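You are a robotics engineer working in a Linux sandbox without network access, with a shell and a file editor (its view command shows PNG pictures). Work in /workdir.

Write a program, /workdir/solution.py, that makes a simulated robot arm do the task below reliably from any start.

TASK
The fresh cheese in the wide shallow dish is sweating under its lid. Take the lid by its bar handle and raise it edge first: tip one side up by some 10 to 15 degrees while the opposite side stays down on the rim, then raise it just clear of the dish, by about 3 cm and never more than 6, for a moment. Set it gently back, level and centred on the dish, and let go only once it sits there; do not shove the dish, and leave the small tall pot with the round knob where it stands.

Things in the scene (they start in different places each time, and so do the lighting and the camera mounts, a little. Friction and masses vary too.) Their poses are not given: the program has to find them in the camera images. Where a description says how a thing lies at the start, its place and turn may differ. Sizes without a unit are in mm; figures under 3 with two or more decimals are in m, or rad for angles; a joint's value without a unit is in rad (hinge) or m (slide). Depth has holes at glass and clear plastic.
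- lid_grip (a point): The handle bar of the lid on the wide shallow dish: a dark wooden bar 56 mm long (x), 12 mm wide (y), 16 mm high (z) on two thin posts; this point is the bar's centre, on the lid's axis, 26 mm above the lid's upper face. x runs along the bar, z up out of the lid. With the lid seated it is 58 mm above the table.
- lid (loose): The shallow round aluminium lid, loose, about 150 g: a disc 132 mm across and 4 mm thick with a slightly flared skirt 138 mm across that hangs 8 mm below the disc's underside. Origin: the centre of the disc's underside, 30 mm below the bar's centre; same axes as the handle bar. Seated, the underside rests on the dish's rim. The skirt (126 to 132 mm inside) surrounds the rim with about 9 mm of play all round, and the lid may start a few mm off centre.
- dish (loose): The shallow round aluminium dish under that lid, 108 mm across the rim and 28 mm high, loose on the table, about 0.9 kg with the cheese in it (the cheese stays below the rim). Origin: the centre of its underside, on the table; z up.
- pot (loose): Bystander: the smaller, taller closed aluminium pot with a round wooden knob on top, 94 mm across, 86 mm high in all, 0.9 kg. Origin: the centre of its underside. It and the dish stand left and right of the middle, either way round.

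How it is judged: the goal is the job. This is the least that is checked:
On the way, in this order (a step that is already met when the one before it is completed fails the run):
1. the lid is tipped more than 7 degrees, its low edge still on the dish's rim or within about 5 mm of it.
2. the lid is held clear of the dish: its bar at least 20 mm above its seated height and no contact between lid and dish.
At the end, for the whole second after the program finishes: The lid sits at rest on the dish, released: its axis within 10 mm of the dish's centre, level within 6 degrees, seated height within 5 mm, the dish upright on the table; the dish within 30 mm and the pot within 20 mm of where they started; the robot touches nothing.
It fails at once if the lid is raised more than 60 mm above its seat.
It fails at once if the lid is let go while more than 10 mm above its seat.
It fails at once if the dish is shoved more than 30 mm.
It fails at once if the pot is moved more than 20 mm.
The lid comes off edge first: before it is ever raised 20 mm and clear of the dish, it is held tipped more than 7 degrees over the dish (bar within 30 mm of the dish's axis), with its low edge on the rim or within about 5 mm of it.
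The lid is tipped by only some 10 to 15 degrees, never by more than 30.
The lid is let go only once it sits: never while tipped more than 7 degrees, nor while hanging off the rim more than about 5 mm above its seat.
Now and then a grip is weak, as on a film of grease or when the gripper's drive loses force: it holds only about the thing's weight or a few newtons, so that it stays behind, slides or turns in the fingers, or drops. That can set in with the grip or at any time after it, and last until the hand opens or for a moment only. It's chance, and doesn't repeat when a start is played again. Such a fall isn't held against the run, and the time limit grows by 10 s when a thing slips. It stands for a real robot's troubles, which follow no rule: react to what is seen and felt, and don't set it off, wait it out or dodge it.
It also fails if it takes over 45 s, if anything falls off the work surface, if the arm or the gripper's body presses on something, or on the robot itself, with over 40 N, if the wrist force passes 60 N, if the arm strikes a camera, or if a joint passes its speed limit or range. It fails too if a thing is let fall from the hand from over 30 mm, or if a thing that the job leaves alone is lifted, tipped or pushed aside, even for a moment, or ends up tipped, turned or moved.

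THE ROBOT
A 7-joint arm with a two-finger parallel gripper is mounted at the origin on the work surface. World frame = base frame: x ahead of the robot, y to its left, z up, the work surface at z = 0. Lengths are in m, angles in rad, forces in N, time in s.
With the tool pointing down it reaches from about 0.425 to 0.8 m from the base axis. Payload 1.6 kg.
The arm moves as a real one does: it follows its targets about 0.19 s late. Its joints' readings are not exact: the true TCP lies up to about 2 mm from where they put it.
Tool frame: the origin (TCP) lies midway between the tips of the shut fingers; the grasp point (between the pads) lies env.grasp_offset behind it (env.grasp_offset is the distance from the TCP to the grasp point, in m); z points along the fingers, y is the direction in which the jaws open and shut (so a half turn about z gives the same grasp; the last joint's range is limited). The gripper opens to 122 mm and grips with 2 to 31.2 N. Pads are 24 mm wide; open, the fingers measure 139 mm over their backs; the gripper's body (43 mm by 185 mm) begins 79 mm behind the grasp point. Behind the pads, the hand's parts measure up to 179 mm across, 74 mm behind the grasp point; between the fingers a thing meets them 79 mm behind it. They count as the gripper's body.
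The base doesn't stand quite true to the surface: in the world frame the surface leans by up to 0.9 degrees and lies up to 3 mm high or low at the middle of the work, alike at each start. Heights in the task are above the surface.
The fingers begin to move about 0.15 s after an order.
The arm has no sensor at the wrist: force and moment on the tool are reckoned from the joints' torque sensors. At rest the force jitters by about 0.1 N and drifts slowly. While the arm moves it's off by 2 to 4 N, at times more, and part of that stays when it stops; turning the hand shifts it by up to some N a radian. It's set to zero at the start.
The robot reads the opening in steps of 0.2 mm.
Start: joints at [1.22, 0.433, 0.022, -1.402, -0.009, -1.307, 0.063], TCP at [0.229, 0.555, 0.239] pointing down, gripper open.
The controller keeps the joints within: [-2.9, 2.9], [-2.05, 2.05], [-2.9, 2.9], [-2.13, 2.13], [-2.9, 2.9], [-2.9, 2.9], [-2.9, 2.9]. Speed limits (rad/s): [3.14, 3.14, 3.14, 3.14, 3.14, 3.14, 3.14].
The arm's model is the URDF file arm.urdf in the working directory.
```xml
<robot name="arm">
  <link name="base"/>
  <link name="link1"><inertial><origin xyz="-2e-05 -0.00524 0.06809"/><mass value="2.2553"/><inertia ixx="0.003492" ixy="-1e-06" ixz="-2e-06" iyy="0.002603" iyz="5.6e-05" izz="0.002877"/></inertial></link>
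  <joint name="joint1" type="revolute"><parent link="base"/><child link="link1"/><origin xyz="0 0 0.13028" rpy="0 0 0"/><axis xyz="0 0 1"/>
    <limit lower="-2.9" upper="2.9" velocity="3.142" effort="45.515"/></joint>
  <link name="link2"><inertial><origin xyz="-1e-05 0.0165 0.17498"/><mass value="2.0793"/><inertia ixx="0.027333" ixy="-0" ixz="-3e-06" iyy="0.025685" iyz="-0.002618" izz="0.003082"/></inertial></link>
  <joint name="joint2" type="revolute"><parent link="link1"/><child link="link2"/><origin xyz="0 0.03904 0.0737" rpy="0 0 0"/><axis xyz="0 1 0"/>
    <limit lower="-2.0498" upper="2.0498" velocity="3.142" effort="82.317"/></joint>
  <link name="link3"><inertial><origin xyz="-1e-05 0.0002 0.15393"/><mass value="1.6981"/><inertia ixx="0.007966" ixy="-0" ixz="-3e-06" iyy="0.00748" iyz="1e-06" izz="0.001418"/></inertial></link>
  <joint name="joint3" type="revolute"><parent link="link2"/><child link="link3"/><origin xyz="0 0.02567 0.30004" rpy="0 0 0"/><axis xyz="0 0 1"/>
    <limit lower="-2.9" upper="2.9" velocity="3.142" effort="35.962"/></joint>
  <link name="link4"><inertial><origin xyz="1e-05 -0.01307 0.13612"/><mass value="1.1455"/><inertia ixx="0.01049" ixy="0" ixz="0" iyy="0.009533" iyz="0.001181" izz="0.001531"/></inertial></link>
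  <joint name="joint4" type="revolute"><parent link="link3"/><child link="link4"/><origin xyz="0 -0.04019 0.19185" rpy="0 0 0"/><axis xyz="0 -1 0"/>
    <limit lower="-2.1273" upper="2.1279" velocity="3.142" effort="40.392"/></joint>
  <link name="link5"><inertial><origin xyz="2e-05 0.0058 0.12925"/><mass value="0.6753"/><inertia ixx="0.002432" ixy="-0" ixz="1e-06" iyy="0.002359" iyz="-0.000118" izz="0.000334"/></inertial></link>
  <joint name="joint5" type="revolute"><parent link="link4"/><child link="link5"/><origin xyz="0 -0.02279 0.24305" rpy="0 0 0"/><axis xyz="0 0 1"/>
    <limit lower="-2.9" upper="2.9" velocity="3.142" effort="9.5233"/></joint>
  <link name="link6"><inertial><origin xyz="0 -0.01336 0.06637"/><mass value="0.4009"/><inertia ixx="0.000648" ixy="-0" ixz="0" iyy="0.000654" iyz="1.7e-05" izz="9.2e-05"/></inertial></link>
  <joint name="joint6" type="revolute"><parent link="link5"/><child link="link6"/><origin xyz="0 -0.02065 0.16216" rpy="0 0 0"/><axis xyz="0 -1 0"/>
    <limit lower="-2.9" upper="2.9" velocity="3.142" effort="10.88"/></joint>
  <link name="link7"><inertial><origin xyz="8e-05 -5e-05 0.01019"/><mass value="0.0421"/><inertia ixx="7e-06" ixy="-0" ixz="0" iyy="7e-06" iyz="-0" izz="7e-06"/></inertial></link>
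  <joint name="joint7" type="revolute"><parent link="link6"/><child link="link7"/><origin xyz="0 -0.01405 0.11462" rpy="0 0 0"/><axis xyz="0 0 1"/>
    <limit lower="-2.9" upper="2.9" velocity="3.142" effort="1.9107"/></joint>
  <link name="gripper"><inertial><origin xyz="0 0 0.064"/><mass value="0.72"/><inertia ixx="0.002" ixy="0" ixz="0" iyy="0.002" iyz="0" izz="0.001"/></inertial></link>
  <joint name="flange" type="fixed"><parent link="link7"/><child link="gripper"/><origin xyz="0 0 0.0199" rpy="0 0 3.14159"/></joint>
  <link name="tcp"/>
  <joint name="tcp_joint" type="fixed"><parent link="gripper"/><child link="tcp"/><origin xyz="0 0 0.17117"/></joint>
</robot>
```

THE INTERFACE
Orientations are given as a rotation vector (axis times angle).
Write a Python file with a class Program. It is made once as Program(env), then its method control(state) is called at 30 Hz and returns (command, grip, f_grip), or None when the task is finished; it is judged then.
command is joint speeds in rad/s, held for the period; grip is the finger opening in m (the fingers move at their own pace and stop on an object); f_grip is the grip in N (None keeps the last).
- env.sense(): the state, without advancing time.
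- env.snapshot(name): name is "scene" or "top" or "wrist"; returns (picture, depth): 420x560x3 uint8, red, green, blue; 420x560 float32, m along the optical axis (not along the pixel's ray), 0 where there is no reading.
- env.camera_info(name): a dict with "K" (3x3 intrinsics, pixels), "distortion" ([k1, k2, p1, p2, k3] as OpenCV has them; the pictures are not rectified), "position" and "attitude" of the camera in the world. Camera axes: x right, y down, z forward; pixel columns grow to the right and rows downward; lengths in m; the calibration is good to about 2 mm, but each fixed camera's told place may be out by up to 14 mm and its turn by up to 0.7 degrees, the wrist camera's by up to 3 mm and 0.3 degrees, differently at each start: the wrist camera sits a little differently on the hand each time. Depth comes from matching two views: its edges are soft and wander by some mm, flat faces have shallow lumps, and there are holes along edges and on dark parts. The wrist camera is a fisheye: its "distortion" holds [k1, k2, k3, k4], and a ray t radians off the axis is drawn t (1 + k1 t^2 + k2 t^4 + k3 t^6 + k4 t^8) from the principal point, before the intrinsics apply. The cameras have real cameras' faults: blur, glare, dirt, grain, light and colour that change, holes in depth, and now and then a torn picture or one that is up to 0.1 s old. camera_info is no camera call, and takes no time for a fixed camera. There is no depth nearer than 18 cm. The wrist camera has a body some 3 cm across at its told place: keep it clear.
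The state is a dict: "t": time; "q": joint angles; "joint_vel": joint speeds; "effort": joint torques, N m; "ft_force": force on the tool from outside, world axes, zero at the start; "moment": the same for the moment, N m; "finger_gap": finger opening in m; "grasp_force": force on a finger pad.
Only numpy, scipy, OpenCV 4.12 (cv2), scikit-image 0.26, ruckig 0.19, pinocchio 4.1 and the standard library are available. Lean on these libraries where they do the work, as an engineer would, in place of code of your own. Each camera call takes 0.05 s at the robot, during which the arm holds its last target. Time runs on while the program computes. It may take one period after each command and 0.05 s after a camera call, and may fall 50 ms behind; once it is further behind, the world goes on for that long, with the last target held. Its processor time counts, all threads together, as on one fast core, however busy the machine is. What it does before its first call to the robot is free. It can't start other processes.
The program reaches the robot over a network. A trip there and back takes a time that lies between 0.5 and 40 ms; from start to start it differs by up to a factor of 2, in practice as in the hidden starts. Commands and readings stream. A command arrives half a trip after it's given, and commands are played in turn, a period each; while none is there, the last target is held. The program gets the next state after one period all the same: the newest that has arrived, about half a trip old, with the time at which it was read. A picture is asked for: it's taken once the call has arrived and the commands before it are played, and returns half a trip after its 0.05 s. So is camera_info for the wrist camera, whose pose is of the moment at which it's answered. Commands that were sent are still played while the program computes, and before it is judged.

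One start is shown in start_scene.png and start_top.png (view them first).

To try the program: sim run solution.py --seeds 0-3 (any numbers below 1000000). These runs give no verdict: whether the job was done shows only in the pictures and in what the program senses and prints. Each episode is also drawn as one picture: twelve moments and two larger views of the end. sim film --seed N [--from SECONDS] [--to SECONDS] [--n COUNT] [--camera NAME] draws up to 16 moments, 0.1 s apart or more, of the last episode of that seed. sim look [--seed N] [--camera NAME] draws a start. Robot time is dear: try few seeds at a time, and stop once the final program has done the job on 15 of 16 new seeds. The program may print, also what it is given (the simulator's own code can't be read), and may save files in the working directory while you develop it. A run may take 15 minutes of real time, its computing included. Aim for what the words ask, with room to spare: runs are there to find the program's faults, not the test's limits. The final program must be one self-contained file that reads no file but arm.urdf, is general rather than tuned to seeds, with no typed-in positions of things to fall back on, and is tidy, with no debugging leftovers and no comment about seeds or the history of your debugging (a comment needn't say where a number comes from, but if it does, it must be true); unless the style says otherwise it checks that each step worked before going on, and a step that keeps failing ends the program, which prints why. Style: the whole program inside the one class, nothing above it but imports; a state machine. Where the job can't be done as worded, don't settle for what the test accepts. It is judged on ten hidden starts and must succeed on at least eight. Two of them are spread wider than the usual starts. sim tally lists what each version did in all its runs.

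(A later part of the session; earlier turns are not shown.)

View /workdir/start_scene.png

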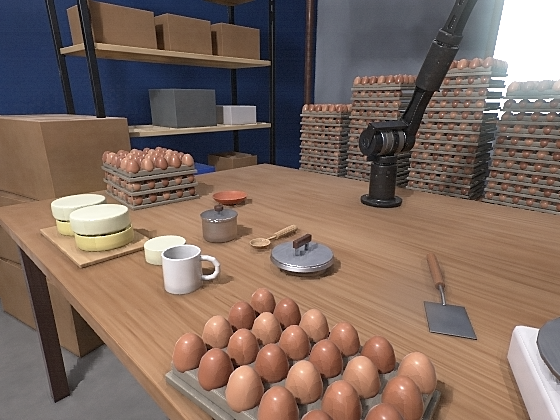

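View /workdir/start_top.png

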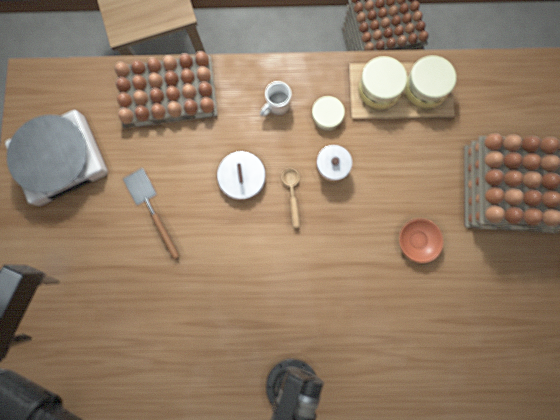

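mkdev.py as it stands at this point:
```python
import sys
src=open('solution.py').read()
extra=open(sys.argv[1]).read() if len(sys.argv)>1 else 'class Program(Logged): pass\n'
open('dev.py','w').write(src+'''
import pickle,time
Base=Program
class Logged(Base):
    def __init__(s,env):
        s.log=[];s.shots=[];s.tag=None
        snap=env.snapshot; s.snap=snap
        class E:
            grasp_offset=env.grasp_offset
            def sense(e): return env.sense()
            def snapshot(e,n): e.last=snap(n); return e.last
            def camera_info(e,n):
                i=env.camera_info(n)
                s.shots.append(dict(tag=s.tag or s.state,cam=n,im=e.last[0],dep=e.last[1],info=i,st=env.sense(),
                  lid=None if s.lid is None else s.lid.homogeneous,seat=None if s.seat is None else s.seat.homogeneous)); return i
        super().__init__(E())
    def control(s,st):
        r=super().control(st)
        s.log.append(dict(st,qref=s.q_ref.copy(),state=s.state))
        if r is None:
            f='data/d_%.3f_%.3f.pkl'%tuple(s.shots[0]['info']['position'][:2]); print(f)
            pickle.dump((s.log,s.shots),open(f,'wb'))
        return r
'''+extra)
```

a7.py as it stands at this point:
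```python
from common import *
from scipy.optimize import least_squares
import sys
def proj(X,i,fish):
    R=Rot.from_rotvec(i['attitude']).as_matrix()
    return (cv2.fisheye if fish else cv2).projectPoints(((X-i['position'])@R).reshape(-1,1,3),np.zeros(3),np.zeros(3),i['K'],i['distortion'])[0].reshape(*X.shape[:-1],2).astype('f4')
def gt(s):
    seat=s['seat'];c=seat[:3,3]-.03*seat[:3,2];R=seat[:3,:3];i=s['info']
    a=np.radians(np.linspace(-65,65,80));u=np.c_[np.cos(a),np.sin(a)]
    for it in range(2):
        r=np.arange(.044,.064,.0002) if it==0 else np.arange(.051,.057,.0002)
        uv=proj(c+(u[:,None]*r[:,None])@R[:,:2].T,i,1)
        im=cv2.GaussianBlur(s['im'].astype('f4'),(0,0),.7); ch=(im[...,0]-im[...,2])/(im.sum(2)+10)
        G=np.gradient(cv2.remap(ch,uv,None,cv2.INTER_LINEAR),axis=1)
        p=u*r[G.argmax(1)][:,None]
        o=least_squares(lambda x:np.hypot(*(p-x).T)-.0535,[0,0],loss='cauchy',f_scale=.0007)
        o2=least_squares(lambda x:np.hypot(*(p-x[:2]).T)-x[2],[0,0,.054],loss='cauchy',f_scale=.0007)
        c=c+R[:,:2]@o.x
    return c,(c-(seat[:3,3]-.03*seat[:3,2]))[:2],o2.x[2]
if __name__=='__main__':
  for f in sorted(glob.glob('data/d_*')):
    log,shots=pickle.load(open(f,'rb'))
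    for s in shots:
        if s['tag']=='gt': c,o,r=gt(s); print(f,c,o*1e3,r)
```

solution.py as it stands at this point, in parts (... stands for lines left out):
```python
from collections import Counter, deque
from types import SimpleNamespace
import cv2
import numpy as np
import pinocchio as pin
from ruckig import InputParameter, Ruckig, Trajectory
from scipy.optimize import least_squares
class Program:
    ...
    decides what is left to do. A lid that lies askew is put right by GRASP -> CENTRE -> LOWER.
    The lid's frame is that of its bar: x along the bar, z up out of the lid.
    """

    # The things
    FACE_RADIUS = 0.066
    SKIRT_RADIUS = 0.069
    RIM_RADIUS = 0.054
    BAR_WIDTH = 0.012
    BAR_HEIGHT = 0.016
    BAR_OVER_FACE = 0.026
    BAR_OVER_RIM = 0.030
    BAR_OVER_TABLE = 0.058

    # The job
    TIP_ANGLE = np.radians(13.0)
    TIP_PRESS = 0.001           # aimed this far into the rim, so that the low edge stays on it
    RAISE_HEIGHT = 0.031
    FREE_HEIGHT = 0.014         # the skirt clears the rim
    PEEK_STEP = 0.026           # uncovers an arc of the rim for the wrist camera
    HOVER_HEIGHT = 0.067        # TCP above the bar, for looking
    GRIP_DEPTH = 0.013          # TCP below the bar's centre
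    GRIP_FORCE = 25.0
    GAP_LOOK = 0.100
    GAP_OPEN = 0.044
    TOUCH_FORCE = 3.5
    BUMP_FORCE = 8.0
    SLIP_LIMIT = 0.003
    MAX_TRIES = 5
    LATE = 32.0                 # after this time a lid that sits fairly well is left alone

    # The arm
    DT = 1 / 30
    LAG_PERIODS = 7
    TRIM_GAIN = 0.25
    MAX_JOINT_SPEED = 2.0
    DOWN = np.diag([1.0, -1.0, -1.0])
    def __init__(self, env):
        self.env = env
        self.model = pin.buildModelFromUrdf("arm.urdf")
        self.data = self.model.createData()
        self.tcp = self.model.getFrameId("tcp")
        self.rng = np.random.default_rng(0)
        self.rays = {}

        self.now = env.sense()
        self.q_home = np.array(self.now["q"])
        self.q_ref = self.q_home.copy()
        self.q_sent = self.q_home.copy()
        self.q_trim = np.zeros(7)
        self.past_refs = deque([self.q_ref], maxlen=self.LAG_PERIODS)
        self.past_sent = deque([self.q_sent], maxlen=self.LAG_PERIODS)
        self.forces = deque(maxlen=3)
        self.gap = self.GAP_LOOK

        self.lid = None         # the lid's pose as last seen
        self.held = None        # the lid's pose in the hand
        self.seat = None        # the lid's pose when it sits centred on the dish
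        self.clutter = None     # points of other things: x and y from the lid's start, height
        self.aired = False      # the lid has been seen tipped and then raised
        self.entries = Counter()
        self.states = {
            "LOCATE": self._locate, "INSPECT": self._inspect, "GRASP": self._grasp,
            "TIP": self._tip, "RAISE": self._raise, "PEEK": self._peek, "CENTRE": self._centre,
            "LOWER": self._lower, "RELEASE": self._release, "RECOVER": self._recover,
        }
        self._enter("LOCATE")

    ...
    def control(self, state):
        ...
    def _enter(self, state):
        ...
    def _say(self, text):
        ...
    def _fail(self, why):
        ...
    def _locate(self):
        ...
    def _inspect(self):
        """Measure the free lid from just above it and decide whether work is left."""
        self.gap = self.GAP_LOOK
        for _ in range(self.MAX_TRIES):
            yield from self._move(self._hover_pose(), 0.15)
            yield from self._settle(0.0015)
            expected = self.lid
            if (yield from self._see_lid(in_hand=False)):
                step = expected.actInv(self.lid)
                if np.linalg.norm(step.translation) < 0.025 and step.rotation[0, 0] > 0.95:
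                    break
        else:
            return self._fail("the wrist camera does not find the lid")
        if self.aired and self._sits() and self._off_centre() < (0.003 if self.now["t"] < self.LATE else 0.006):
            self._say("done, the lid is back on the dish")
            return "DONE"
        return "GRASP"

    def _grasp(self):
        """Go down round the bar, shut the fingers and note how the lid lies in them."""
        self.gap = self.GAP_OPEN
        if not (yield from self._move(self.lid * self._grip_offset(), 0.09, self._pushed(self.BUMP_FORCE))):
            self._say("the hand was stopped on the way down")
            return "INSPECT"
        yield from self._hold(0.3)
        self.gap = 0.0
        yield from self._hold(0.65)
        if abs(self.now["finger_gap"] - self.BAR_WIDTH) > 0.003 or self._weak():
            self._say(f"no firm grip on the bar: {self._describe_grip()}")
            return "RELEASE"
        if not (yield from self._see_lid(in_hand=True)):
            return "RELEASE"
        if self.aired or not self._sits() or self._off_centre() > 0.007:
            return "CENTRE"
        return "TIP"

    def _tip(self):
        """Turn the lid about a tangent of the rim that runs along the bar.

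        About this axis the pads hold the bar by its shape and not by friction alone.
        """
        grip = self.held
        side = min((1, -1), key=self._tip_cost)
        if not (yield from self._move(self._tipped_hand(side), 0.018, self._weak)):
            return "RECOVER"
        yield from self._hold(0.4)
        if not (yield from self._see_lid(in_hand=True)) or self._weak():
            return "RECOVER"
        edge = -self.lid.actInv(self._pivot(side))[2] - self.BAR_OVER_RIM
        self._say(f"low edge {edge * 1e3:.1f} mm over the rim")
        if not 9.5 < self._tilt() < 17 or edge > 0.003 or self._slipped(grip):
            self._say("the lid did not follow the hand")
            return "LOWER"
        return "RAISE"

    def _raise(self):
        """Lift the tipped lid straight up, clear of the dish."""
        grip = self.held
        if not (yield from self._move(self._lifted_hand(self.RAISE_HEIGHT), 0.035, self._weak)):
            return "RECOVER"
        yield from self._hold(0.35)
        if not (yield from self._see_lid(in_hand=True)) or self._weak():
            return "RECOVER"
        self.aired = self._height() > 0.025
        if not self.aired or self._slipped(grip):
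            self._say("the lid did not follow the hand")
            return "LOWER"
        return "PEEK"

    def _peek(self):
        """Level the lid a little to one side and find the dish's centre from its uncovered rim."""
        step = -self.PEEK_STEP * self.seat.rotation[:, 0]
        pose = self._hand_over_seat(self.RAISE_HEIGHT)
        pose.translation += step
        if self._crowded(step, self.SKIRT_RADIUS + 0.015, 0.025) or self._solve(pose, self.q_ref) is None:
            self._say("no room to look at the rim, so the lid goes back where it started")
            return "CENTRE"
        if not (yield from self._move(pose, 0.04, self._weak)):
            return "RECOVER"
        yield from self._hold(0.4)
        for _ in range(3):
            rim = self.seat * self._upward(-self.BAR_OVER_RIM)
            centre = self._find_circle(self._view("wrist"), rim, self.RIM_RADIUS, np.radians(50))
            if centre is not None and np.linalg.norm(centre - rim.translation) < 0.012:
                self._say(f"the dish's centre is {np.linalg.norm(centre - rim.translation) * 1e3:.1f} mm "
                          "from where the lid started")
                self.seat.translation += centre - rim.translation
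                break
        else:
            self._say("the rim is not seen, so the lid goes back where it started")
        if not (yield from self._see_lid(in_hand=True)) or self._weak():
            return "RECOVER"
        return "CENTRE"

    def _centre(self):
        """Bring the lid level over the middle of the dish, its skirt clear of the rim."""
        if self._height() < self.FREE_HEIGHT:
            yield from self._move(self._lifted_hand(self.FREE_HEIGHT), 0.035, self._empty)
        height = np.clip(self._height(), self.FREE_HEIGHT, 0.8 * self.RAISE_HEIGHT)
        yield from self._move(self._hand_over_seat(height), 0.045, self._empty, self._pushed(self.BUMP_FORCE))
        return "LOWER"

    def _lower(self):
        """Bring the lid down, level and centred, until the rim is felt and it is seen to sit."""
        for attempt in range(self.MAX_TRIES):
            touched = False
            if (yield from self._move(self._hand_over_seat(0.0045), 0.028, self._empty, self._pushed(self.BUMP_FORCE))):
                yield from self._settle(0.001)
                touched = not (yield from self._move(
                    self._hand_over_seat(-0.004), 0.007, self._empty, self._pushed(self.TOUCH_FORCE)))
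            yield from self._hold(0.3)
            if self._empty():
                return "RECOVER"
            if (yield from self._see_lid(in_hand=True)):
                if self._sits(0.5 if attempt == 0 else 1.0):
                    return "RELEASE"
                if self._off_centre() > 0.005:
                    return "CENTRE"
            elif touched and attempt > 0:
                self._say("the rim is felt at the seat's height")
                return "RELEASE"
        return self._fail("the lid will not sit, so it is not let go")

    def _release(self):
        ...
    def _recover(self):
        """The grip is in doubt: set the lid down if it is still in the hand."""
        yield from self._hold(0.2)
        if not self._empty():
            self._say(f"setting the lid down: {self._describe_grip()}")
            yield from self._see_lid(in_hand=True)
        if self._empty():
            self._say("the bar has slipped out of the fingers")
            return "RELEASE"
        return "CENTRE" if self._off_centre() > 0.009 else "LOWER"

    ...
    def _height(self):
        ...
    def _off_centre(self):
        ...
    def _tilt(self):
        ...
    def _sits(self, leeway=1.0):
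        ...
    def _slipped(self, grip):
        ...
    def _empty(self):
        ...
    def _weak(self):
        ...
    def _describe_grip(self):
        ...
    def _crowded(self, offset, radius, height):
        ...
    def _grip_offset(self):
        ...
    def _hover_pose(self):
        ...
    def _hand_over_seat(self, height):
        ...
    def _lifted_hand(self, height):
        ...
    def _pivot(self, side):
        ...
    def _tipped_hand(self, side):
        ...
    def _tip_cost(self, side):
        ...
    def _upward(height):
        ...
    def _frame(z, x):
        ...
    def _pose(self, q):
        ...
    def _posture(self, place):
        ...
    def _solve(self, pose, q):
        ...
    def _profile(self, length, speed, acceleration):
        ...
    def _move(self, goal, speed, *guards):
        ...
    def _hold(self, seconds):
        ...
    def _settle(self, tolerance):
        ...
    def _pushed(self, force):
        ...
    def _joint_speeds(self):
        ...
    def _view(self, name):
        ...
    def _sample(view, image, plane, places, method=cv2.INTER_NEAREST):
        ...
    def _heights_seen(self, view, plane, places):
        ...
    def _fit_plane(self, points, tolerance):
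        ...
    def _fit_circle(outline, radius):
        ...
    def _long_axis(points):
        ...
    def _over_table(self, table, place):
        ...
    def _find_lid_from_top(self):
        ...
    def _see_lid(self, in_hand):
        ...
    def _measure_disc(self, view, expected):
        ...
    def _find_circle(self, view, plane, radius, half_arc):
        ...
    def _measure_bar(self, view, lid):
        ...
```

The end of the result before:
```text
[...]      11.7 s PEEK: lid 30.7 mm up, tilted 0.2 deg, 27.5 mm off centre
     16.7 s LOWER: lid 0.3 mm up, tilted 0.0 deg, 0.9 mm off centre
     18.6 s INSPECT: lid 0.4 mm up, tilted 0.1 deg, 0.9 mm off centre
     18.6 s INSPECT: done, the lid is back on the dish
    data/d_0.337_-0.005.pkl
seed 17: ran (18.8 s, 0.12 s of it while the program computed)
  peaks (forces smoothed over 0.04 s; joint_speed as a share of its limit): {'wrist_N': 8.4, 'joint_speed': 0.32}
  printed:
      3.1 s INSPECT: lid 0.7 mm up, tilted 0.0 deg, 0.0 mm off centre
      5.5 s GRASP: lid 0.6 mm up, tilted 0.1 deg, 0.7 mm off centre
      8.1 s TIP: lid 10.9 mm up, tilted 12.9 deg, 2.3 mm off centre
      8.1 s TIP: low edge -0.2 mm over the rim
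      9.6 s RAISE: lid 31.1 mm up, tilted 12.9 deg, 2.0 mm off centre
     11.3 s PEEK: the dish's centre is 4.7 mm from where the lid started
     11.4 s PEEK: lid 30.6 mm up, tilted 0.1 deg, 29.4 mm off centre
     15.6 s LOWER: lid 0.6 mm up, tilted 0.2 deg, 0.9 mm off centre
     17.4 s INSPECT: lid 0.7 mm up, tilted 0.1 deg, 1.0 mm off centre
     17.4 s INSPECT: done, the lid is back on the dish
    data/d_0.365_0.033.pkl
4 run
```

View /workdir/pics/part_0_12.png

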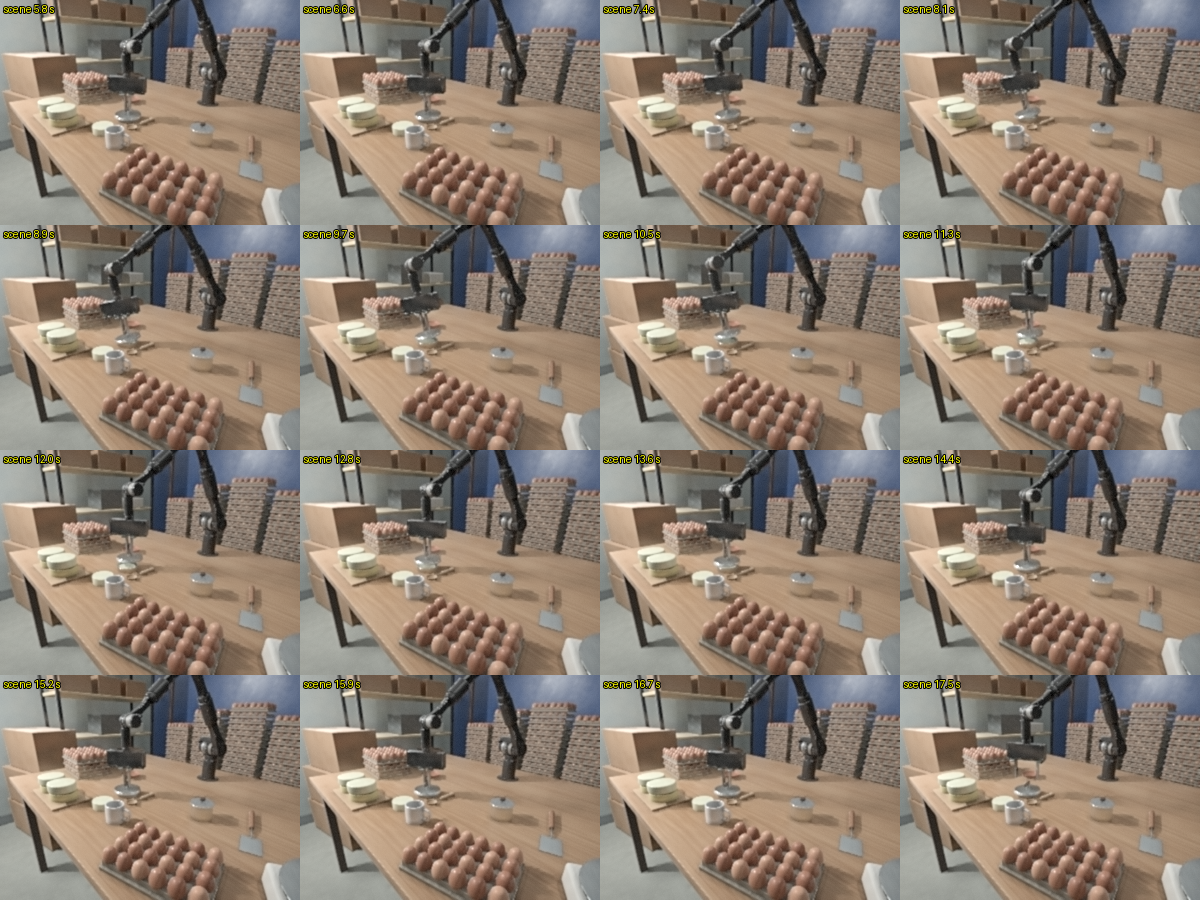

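```bash
cd /workdir; cat > inj.py <<'E'
class Program(Logged):
    t0=None; k=0
    def control(s,st):
        r=super().control(st)
        if r is None: return r
        if s.t0 is None and s.state==WHEN: s.t0=st['t']+DELAY
        if s.t0 is not None and st['t']>s.t0 and s.k<N:
            s.k+=1
            return r[0],GAP,FORCE
        return r
E
for c in "PEEK 1.25 7 0.0128 25 18" "LOWER 0.3 7 0.0128 25 19"; do set -- $c; (echo "WHEN='$1';DELAY=$2;N=$3;GAP=$4;FORCE=$5"; cat inj.py) > i.py; python mkdev.py i.py; sim run dev.py --seeds $6; done
```

```text
seed 18: ran (23.3 s, 0.07 s of it while the program computed)
  peaks (forces smoothed over 0.04 s; joint_speed as a share of its limit): {'wrist_N': 7.25, 'joint_speed': 0.32}
  printed:
      2.9 s INSPECT: lid 0.7 mm up, tilted 0.1 deg, 0.0 mm off centre
      5.1 s GRASP: lid 0.7 mm up, tilted 0.0 deg, 2.4 mm off centre
      7.8 s TIP: lid 11.3 mm up, tilted 12.7 deg, 0.4 mm off centre
      7.8 s TIP: low edge -0.2 mm over the rim
      9.2 s RAISE: lid 30.9 mm up, tilted 13.1 deg, 1.2 mm off centre
     10.9 s PEEK: the dish's centre is 3.3 mm from where the lid started
     11.0 s PEEK: lid 4.0 mm up, tilted 6.9 deg, 21.6 mm off centre
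     11.2 s RECOVER: the bar has slipped out of the fingers
     13.1 s INSPECT: lid 3.6 mm up, tilted 6.9 deg, 24.6 mm off centre
     15.5 s GRASP: lid 3.6 mm up, tilted 6.8 deg, 24.7 mm off centre
     20.2 s LOWER: lid 0.6 mm up, tilted 0.1 deg, 0.7 mm off centre
     22.0 s INSPECT: lid 0.7 mm up, tilted 0.1 deg, 0.7 mm off centre
     22.0 s INSPECT: done, the lid is back on the dish
    data/d_0.355_0.000.pkl
seed 18 drawn, picture: /workdir/pics/film_24_18.png
1 run
seed 19: ran (18.19 s, 0.07 s of it while the program computed)
  peaks (forces smoothed over 0.04 s; joint_speed as a share of its limit): {'wrist_N': 19.08, 'joint_speed': 0.32}
  printed:
      3.3 s INSPECT: lid 0.6 mm up, tilted 0.0 deg, 0.0 mm off centre
      4.7 s INSPECT: lid 0.6 mm up, tilted 0.1 deg, 0.6 mm off centre
      7.1 s GRASP: lid 0.5 mm up, tilted 0.2 deg, 0.8 mm off centre
      9.7 s TIP: lid 11.6 mm up, tilted 12.4 deg, 2.2 mm off centre
      9.7 s TIP: low edge 0.8 mm over the rim
     11.2 s RAISE: lid 30.4 mm up, tilted 13.1 deg, 0.6 mm off centre
     12.9 s PEEK: the dish's centre is 5.9 mm from where the lid started
     12.9 s PEEK: lid 31.0 mm up, tilted 0.1 deg, 22.2 mm off centre
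     15.2 s LOWER: lid 0.6 mm up, tilted 0.1 deg, 1.6 mm off centre
     16.9 s INSPECT: lid 0.6 mm up, tilted 0.1 deg, 1.8 mm off centre
     16.9 s INSPECT: done, the lid is back on the dish
    data/d_0.369_0.015.pkl
seed 19 drawn, picture: /workdir/pics/film_25_19.png
1 run
```

```bash
cd /workdir; python - <<'E'
s=open('solution.py').read()
def R(a,b):
    global s
    assert s.count(a)==1,a
    s=s.replace(a,b)
R("LATE = 32.0                 # after this time a lid that sits fairly well is left alone","LATE = 26.0                 # after this time no round is begun just to centre the lid better")
R('''        self.entries = Counter()
''','''        self.peeked = False     # the dish's centre is known as well as it will be
        self.entries = Counter()
''')
R('''        if self.aired and self._sits() and self._off_centre() < (0.003 if self.now["t"] < self.LATE else 0.006):
''','''        late = self.now["t"] > self.LATE
        self.peeked |= self.aired and late
        if self.peeked and self._sits() and self._off_centre() < (0.006 if late else 0.003):
''')
R('''        if abs(self.now["finger_gap"] - self.BAR_WIDTH) > 0.003 or self._weak():
''','''        if abs(self.now["finger_gap"] - self.BAR_WIDTH) > 0.003 or (self._weak() and self._sits()):
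''')
R('''        if not (yield from self._see_lid(in_hand=True)):
            return "RELEASE"
        if self.aired or''','''        self.held = self._grip_offset()
        if not (yield from self._see_lid(in_hand=True)) and self._sits():
            return "RELEASE"
        if self.peeked or''')
R('''        self.aired = self._height() > 0.025
        if not self.aired or self._slipped(grip):''','''        raised = self._height() > 0.025
        self.aired |= raised
        if not raised or self._slipped(grip):''')
R('''so the lid goes back where it started")
            return "CENTRE"''','''so the lid goes back where it started")
            self.peeked = True
            return "CENTRE"''')
R('''so the lid goes back where it started")
        if not (yield''','''so the lid goes back where it started")
        self.peeked = True
        if not (yield''')
R("# the dish's centre is known as well as it will be","# the lid is aired and the dish's centre known as well as it will be")
open('solution.py','w').write(s)
E
cat > a12.py <<'E'
from a7 import *
T=[]
for f in sorted(glob.glob('data/d_*')):
    log,shots=pickle.load(open(f,'rb'))
    k=[s for s in shots if s['tag']=='PEEK']
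    if len(k)<2: continue
    s=k[0];seat=k[-1]['seat'];a=np.radians(np.arange(-70,71,7))
    im=s['im'][...,::-1];im=np.clip(im*(150/im.mean()),0,255).astype('u1')
    t=cv2.resize(im[130:230,230:390],None,fx=3,fy=3,interpolation=cv2.INTER_CUBIC)
    for S,col in((s['seat'],(0,0,255)),(seat,(0,255,0))):
        uv=proj(S[:3,3]+np.c_[.054*np.cos(a),.054*np.sin(a),-.03+0*a]@S[:3,:3].T,s['info'],1)
        for p in uv: cv2.circle(t,tuple(((p-[230,130]+.5)*3-.5).round().astype(int).tolist()),2,col,-1)
    T.append(t)
while len(T)%3:T.append(T[0]*0)
cv2.imwrite('m.png',np.vstack([np.hstack(T[i:i+3]) for i in range(0,len(T),3)]))
E
python a12.py
```

View /workdir/m.png

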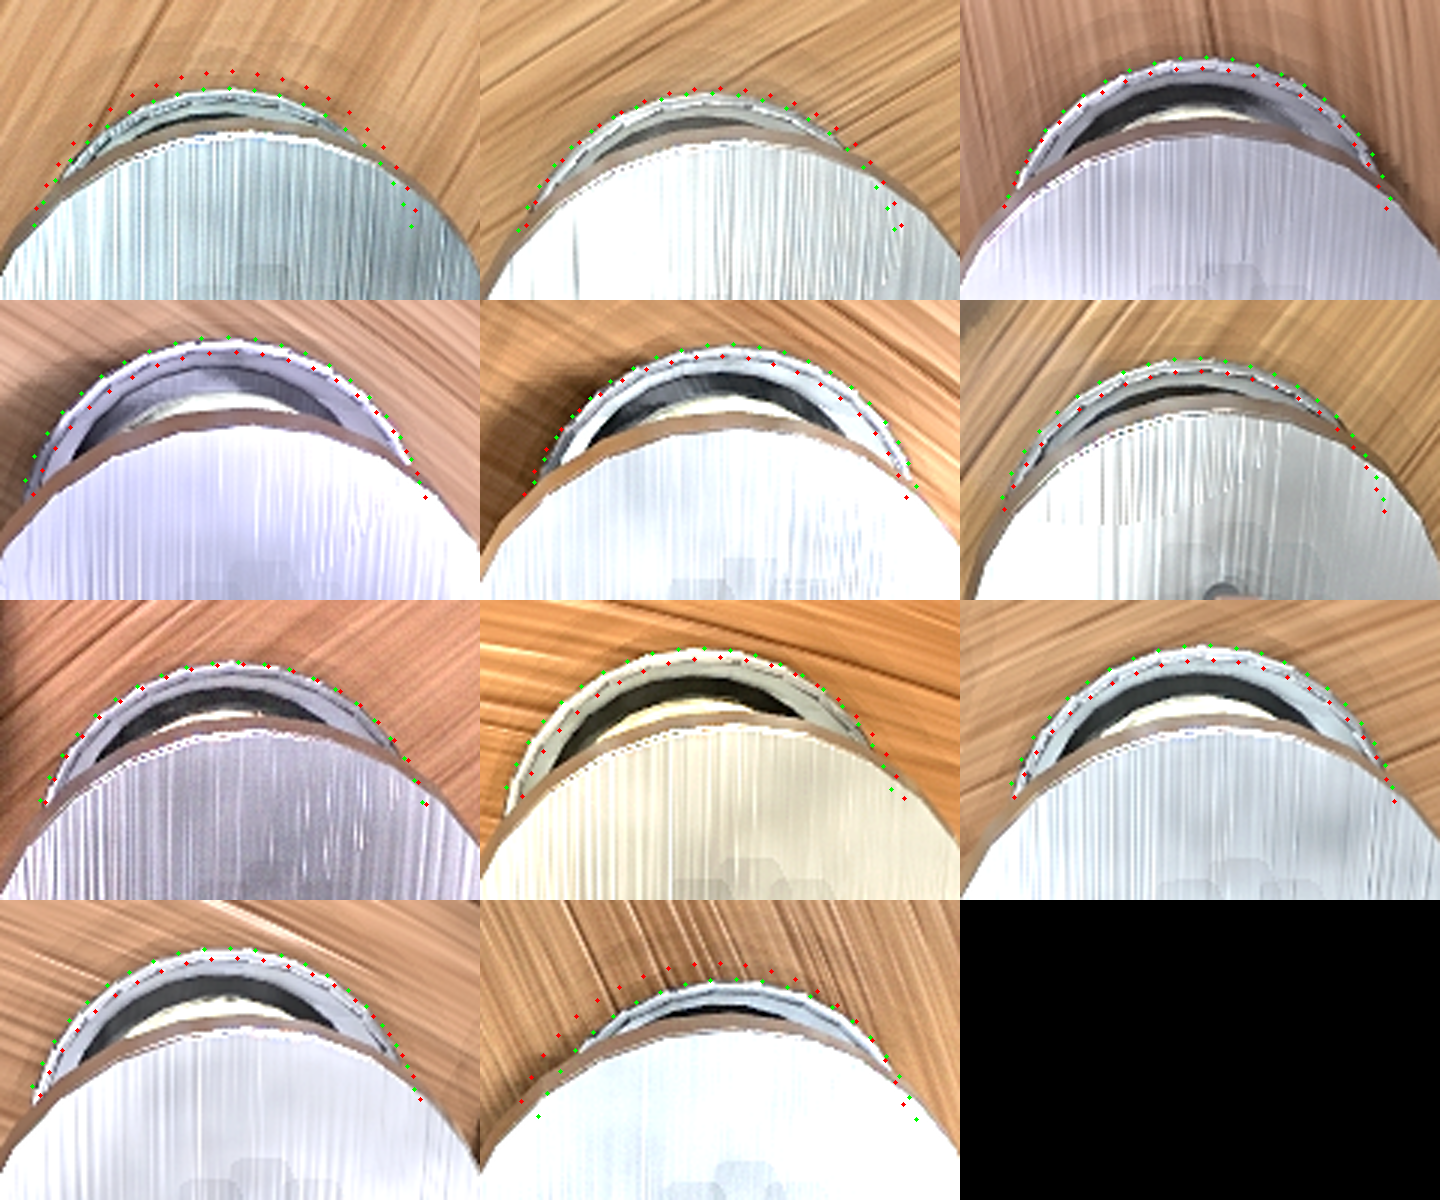

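```bash
cd /workdir; python - <<'E'
s=open('solution.py').read()
a=s.index('        yield from self._hold(0.4)\n        for _ in range(3):\n            rim =')
b=s.index('    def _centre(self)')
s=s[:a]+'''        yield from self._hold(0.4)
        if not (yield from self._see_lid(in_hand=True)) or self._weak() or self._height() < 0.02:
            return "RECOVER"
        rim = self.seat * self._upward(-self.BAR_OVER_RIM)
        for _ in range(3):
            centre = self._find_circle(self._view("wrist"), rim, self.RIM_RADIUS, np.radians(50))
            offset = np.inf if centre is None else np.linalg.norm(centre - rim.translation)
            if offset < self.SKIRT_PLAY:
                self._say(f"the dish's centre is {offset * 1e3:.1f} mm from where the lid started")
                self.seat.translation += centre - rim.translation
                break
        else:
            self._say("the rim is not seen, so the lid goes back where it started")
        self.peeked = True
        return "CENTRE"

'''+s[b:]
s=s.replace("    RIM_RADIUS = 0.054\n","    SKIRT_PLAY = 0.009\n    RIM_RADIUS = 0.054\n")
s=s.replace('if self._off_centre() > 0.009 else','if self._off_centre() > self.SKIRT_PLAY else')
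s=s.replace('''            if (yield from self._move(self._hand_over_seat(0.0045), 0.028, self._empty, self._pushed(self.BUMP_FORCE))):
                yield from self._settle(0.001)
                touched = not (yield from self._move(
                    self._hand_over_seat(-0.004), 0.007, self._empty, self._pushed(self.TOUCH_FORCE)))
''','''            above, below = self._hand_over_seat(0.0045), self._hand_over_seat(-0.004)
            if (yield from self._move(above, 0.028, self._empty, self._pushed(self.BUMP_FORCE))):
                yield from self._settle(0.001)
                touched = not (yield from self._move(below, 0.007, self._empty, self._pushed(self.TOUCH_FORCE)))
''')
open('solution.py','w').write(s)
E
awk 'length>120' solution.py; sed -n 108,300p solution.py; sim run solution.py --seeds 100-105 | grep -v drawn
```

```text
        if state in self.states:
            self.steps = self.states[state]()

    def _say(self, text):
        print(f"{self.now['t']:5.1f} s {self.state}: {text}")

    def _fail(self, why):
        self._say(f"giving up, {why}")
        return "FAILED"

    def _locate(self):
        """Find the lid roughly from above and swing the hand over it."""
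        self.lid = self._find_lid_from_top()
        if self.lid is None:
            self._say("no lid in the top picture")
            yield from self._hold(0.3)
            return "LOCATE"
        goal = self._solve(self._hover_pose(), self._posture(self.lid.translation))
        if goal is None:
            return self._fail("the lid is out of reach")
        start = self.q_ref
        for share in self._profile(np.abs(goal - start).max(), 1.0, 1.6):
            self.q_ref = start + share * (goal - start)
            yield
        return "INSPECT"

    def _inspect(self):
        """Measure the free lid from just above it and decide whether work is left."""
        self.gap = self.GAP_LOOK
        for _ in range(self.MAX_TRIES):
            yield from self._move(self._hover_pose(), 0.15)
            yield from self._settle(0.0015)
            expected = self.lid
            if (yield from self._see_lid(in_hand=False)):
                step = expected.actInv(self.lid)
                if np.linalg.norm(step.translation) < 0.025 and step.rotation[0, 0] > 0.95:
                    break
        else:
            return self._fail("the wrist camera does not find the lid")
        late = self.now["t"] > self.LATE
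        self.peeked |= self.aired and late
        if self.peeked and self._sits() and self._off_centre() < (0.006 if late else 0.003):
            self._say("done, the lid is back on the dish")
            return "DONE"
        return "GRASP"

    def _grasp(self):
        """Go down round the bar, shut the fingers and note how the lid lies in them."""
        self.gap = self.GAP_OPEN
        if not (yield from self._move(self.lid * self._grip_offset(), 0.09, self._pushed(self.BUMP_FORCE))):
            self._say("the hand was stopped on the way down")
            return "INSPECT"
        yield from self._hold(0.3)
        self.gap = 0.0
        yield from self._hold(0.65)
        if abs(self.now["finger_gap"] - self.BAR_WIDTH) > 0.003 or (self._weak() and self._sits()):
            self._say(f"no firm grip on the bar: {self._describe_grip()}")
            return "RELEASE"
        self.held = self._grip_offset()
        if not (yield from self._see_lid(in_hand=True)) and self._sits():
            return "RELEASE"
        if self.peeked or not self._sits() or self._off_centre() > 0.007:
            return "CENTRE"
        return "TIP"

    def _tip(self):
        """Turn the lid about a tangent of the rim that runs along the bar.

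        About this axis the pads hold the bar by its shape and not by friction alone.
        """
        grip = self.held
        side = min((1, -1), key=self._tip_cost)
        if not (yield from self._move(self._tipped_hand(side), 0.018, self._weak)):
            return "RECOVER"
        yield from self._hold(0.4)
        if not (yield from self._see_lid(in_hand=True)) or self._weak():
            return "RECOVER"
        edge = -self.lid.actInv(self._pivot(side))[2] - self.BAR_OVER_RIM
        self._say(f"low edge {edge * 1e3:.1f} mm over the rim")
        if not 9.5 < self._tilt() < 17 or edge > 0.003 or self._slipped(grip):
            self._say("the lid did not follow the hand")
            return "LOWER"
        return "RAISE"

    def _raise(self):
        """Lift the tipped lid straight up, clear of the dish."""
        grip = self.held
        if not (yield from self._move(self._lifted_hand(self.RAISE_HEIGHT), 0.035, self._weak)):
            return "RECOVER"
        yield from self._hold(0.35)
        if not (yield from self._see_lid(in_hand=True)) or self._weak():
            return "RECOVER"
        raised = self._height() > 0.025
        self.aired |= raised
        if not raised or self._slipped(grip):
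            self._say("the lid did not follow the hand")
            return "LOWER"
        return "PEEK"

    def _peek(self):
        """Level the lid a little to one side and find the dish's centre from its uncovered rim."""
        step = -self.PEEK_STEP * self.seat.rotation[:, 0]
        pose = self._hand_over_seat(self.RAISE_HEIGHT)
        pose.translation += step
        if self._crowded(step, self.SKIRT_RADIUS + 0.015, 0.025) or self._solve(pose, self.q_ref) is None:
            self._say("no room to look at the rim, so the lid goes back where it started")
            self.peeked = True
            return "CENTRE"
        if not (yield from self._move(pose, 0.04, self._weak)):
            return "RECOVER"
        yield from self._hold(0.4)
        if not (yield from self._see_lid(in_hand=True)) or self._weak() or self._height() < 0.02:
            return "RECOVER"
        rim = self.seat * self._upward(-self.BAR_OVER_RIM)
        for _ in range(3):
            centre = self._find_circle(self._view("wrist"), rim, self.RIM_RADIUS, np.radians(50))
            offset = np.inf if centre is None else np.linalg.norm(centre - rim.translation)
            if offset < self.SKIRT_PLAY:
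                self._say(f"the dish's centre is {offset * 1e3:.1f} mm from where the lid started")
                self.seat.translation += centre - rim.translation
                break
        else:
            self._say("the rim is not seen, so the lid goes back where it started")
        self.peeked = True
        return "CENTRE"

    def _centre(self):
        """Bring the lid level over the middle of the dish, its skirt clear of the rim."""
        if self._height() < self.FREE_HEIGHT:
            yield from self._move(self._lifted_hand(self.FREE_HEIGHT), 0.035, self._empty)
        height = np.clip(self._height(), self.FREE_HEIGHT, 0.8 * self.RAISE_HEIGHT)
        yield from self._move(self._hand_over_seat(height), 0.045, self._empty, self._pushed(self.BUMP_FORCE))
        return "LOWER"

    def _lower(self):
        """Bring the lid down, level and centred, until the rim is felt and it is seen to sit."""
        for attempt in range(self.MAX_TRIES):
            touched = False
            above, below = self._hand_over_seat(0.0045), self._hand_over_seat(-0.004)
            if (yield from self._move(above, 0.028, self._empty, self._pushed(self.BUMP_FORCE))):
                yield from self._settle(0.001)
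                touched = not (yield from self._move(below, 0.007, self._empty, self._pushed(self.TOUCH_FORCE)))
            yield from self._hold(0.3)
            if self._empty():
                return "RECOVER"
            if (yield from self._see_lid(in_hand=True)):
                if self._sits(0.5 if attempt == 0 else 1.0):
                    return "RELEASE"
                if self._off_centre() > 0.005:
                    return "CENTRE"
            elif touched and attempt > 0:
                self._say("the rim is felt at the seat's height")
                return "RELEASE"
        return self._fail("the lid will not sit, so it is not let go")

    def _release(self):
        """Open the fingers, and expect the lid to lie flat below where it was last seen."""
        self.gap = self.GAP_OPEN
        self.lid = pin.SE3(self.seat.rotation, np.r_[self.lid.translation[:2], self.seat.translation[2]])
        deadline = self.now["t"] + 3.0
        while self.now["finger_gap"] < self.GAP_OPEN - 0.008:
            if self.now["t"] > deadline:
                return self._fail("the fingers do not open")
            yield
        return "INSPECT"

    def _recover(self):
        """The grip is in doubt: set the lid down if it is still in the hand."""
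        yield from self._hold(0.2)
        if not self._empty():
            self._say(f"setting the lid down: {self._describe_grip()}")
            yield from self._see_lid(in_hand=True)
        if self._empty():
            self._say("the bar has slipped out of the fingers")
            return "RELEASE"
        return "CENTRE" if self._off_centre() > self.SKIRT_PLAY else "LOWER"

    # ---------------------------------------------------------------- the lid and its seat

    def _height(self):
        return self.seat.actInv(self.lid.translation)[2]

    def _off_centre(self):
        underside = self.lid * self._upward(-self.BAR_OVER_RIM)
        return np.linalg.norm(self.seat.actInv(underside.translation)[:2])

    def _tilt(self):
        """The lid's tilt in degrees."""
        return np.degrees(np.arccos(min(self.seat.rotation[:, 2] @ self.lid.rotation[:, 2], 1.0)))

    def _sits(self, leeway=1.0):
        return abs(self._height()) < 0.003 * leeway and self._tilt() < 2.5 * leeway

seed 100: ran (19.14 s, 0.08 s of it while the program computed)
  peaks (forces smoothed over 0.04 s; joint_speed as a share of its limit): {'wrist_N': 5.45, 'joint_speed': 0.32}
  printed:
      3.4 s INSPECT: lid 0.3 mm up, tilted 0.2 deg, 0.1 mm off centre
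      5.8 s GRASP: lid 0.2 mm up, tilted 0.1 deg, 0.8 mm off centre
      8.5 s TIP: lid 11.0 mm up, tilted 12.4 deg, 2.7 mm off centre
      8.5 s TIP: low edge 0.4 mm over the rim
     10.0 s RAISE: lid 30.2 mm up, tilted 13.0 deg, 1.4 mm off centre
     11.6 s PEEK: lid 30.8 mm up, tilted 0.0 deg, 25.3 mm off centre
     11.7 s PEEK: the dish's centre is 4.7 mm from where the lid started
     16.0 s LOWER: lid 0.2 mm up, tilted 0.0 deg, 0.4 mm off centre
     17.8 s INSPECT: lid 0.3 mm up, tilted 0.1 deg, 0.4 mm off centre
     17.8 s INSPECT: done, the lid is back on the dish
seed 101: ran (18.45 s, 0.13 s of it while the program computed)
  peaks (forces smoothed over 0.04 s; joint_speed as a share of its limit): {'wrist_N': 5.42, 'joint_speed': 0.32}
  printed:
      3.0 s INSPECT: lid 0.5 mm up, tilted 0.0 deg, 0.0 mm off centre
      5.4 s GRASP: lid 0.4 mm up, tilted 0.2 deg, 1.2 mm off centre
      8.0 s TIP: lid 11.2 mm up, tilted 12.6 deg, 1.1 mm off centre
      8.0 s TIP: low edge 0.1 mm over the rim
      9.4 s RAISE: lid 30.5 mm up, tilted 13.0 deg, 0.3 mm off centre
     11.2 s PEEK: lid 31.1 mm up, tilted 0.1 deg, 25.7 mm off centre
     11.2 s PEEK: the dish's centre is 3.7 mm from where the lid started
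     15.3 s LOWER: lid 0.4 mm up, tilted 0.2 deg, 0.6 mm off centre
     17.1 s INSPECT: lid 0.5 mm up, tilted 0.1 deg, 0.6 mm off centre
     17.1 s INSPECT: done, the lid is back on the dish
seed 102: ran (30.15 s, 0.08 s of it while the program computed)
  peaks (forces smoothed over 0.04 s; joint_speed as a share of its limit): {'wrist_N': 5.84, 'joint_speed': 0.32}
  printed:
      3.3 s INSPECT: lid 0.6 mm up, tilted 0.1 deg, 0.1 mm off centre
      5.8 s GRASP: lid 0.6 mm up, tilted 0.4 deg, 2.0 mm off centre
      8.5 s TIP: lid 10.9 mm up, tilted 12.5 deg, 3.0 mm off centre
      8.5 s TIP: low edge 0.1 mm over the rim
     10.0 s RAISE: lid 30.7 mm up, tilted 13.0 deg, 2.2 mm off centre
     11.7 s PEEK: lid 30.6 mm up, tilted 0.2 deg, 23.9 mm off centre
     11.7 s PEEK: the dish's centre is 5.6 mm from where the lid started
     16.7 s LOWER: lid 0.6 mm up, tilted 0.3 deg, 3.8 mm off centre
     19.1 s INSPECT: lid 0.7 mm up, tilted 0.1 deg, 3.6 mm off centre
     21.5 s GRASP: lid 0.6 mm up, tilted 0.3 deg, 4.4 mm off centre
     26.5 s LOWER: lid 0.6 mm up, tilted 0.4 deg, 2.9 mm off centre
     28.9 s INSPECT: lid 0.6 mm up, tilted 0.1 deg, 2.6 mm off centre
     28.9 s INSPECT: done, the lid is back on the dish
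seed 103: ran (19.83 s, 0.08 s of it while the program computed)
  peaks (forces smoothed over 0.04 s; joint_speed as a share of its limit): {'wrist_N': 5.48, 'joint_speed': 0.32}
  printed:
      3.7 s INSPECT: lid 0.7 mm up, tilted 0.1 deg, 0.0 mm off centre
      6.1 s GRASP: lid 0.5 mm up, tilted 0.1 deg, 0.5 mm off centre
      8.7 s TIP: lid 10.6 mm up, tilted 12.6 deg, 2.9 mm off centre
      8.7 s TIP: low edge -0.1 mm over the rim
     10.2 s RAISE: lid 30.8 mm up, tilted 13.0 deg, 1.0 mm off centre
     11.9 s PEEK: lid 30.5 mm up, tilted 0.1 deg, 25.9 mm off centre
     12.0 s PEEK: the dish's centre is 0.8 mm from where the lid started
     16.6 s LOWER: lid 0.5 mm up, tilted 0.1 deg, 1.6 mm off centre
     18.5 s INSPECT: lid 0.6 mm up, tilted 0.1 deg, 1.8 mm off centre
     18.5 s INSPECT: done, the lid is back on the dish
seed 104: ran (19.8 s, 0.07 s of it while the program computed)
  peaks (forces smoothed over 0.04 s; joint_speed as a share of its limit): {'wrist_N': 5.36, 'joint_speed': 0.32}
  printed:
      3.2 s INSPECT: lid 0.5 mm up, tilted 0.1 deg, 0.0 mm off centre
      5.5 s GRASP: lid 0.4 mm up, tilted 0.2 deg, 2.8 mm off centre
      8.1 s TIP: lid 11.3 mm up, tilted 12.4 deg, 3.9 mm off centre
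      8.1 s TIP: low edge 0.6 mm over the rim
      9.6 s RAISE: lid 30.2 mm up, tilted 12.9 deg, 2.8 mm off centre
     11.3 s PEEK: lid 31.0 mm up, tilted 0.2 deg, 23.2 mm off centre
     11.4 s PEEK: the dish's centre is 4.6 mm from where the lid started
     16.1 s LOWER: lid 0.4 mm up, tilted 0.0 deg, 2.6 mm off centre
     18.5 s INSPECT: lid 0.5 mm up, tilted 0.0 deg, 2.0 mm off centre
     18.5 s INSPECT: done, the lid is back on the dish
seed 105: ran (19.48 s, 0.07 s of it while the program computed)
  peaks (forces smoothed over 0.04 s; joint_speed as a share of its limit): {'wrist_N': 5.3, 'joint_speed': 0.29}
  printed:
      2.8 s INSPECT: lid 0.5 mm up, tilted 0.2 deg, 0.1 mm off centre
      3.9 s INSPECT: lid 0.6 mm up, tilted 0.0 deg, 0.4 mm off centre
      6.3 s GRASP: lid 0.5 mm up, tilted 0.2 deg, 3.6 mm off centre
      8.9 s TIP: lid 11.5 mm up, tilted 12.6 deg, 1.7 mm off centre
      8.9 s TIP: low edge -0.2 mm over the rim
     10.4 s RAISE: lid 30.8 mm up, tilted 13.0 deg, 2.4 mm off centre
     12.1 s PEEK: lid 31.2 mm up, tilted 0.1 deg, 26.3 mm off centre
     12.1 s PEEK: the dish's centre is 1.0 mm from where the lid started
     16.4 s LOWER: lid 0.5 mm up, tilted 0.2 deg, 0.6 mm off centre
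     18.2 s INSPECT: lid 0.6 mm up, tilted 0.1 deg, 0.7 mm off centre
     18.2 s INSPECT: done, the lid is back on the dish
6 run
```

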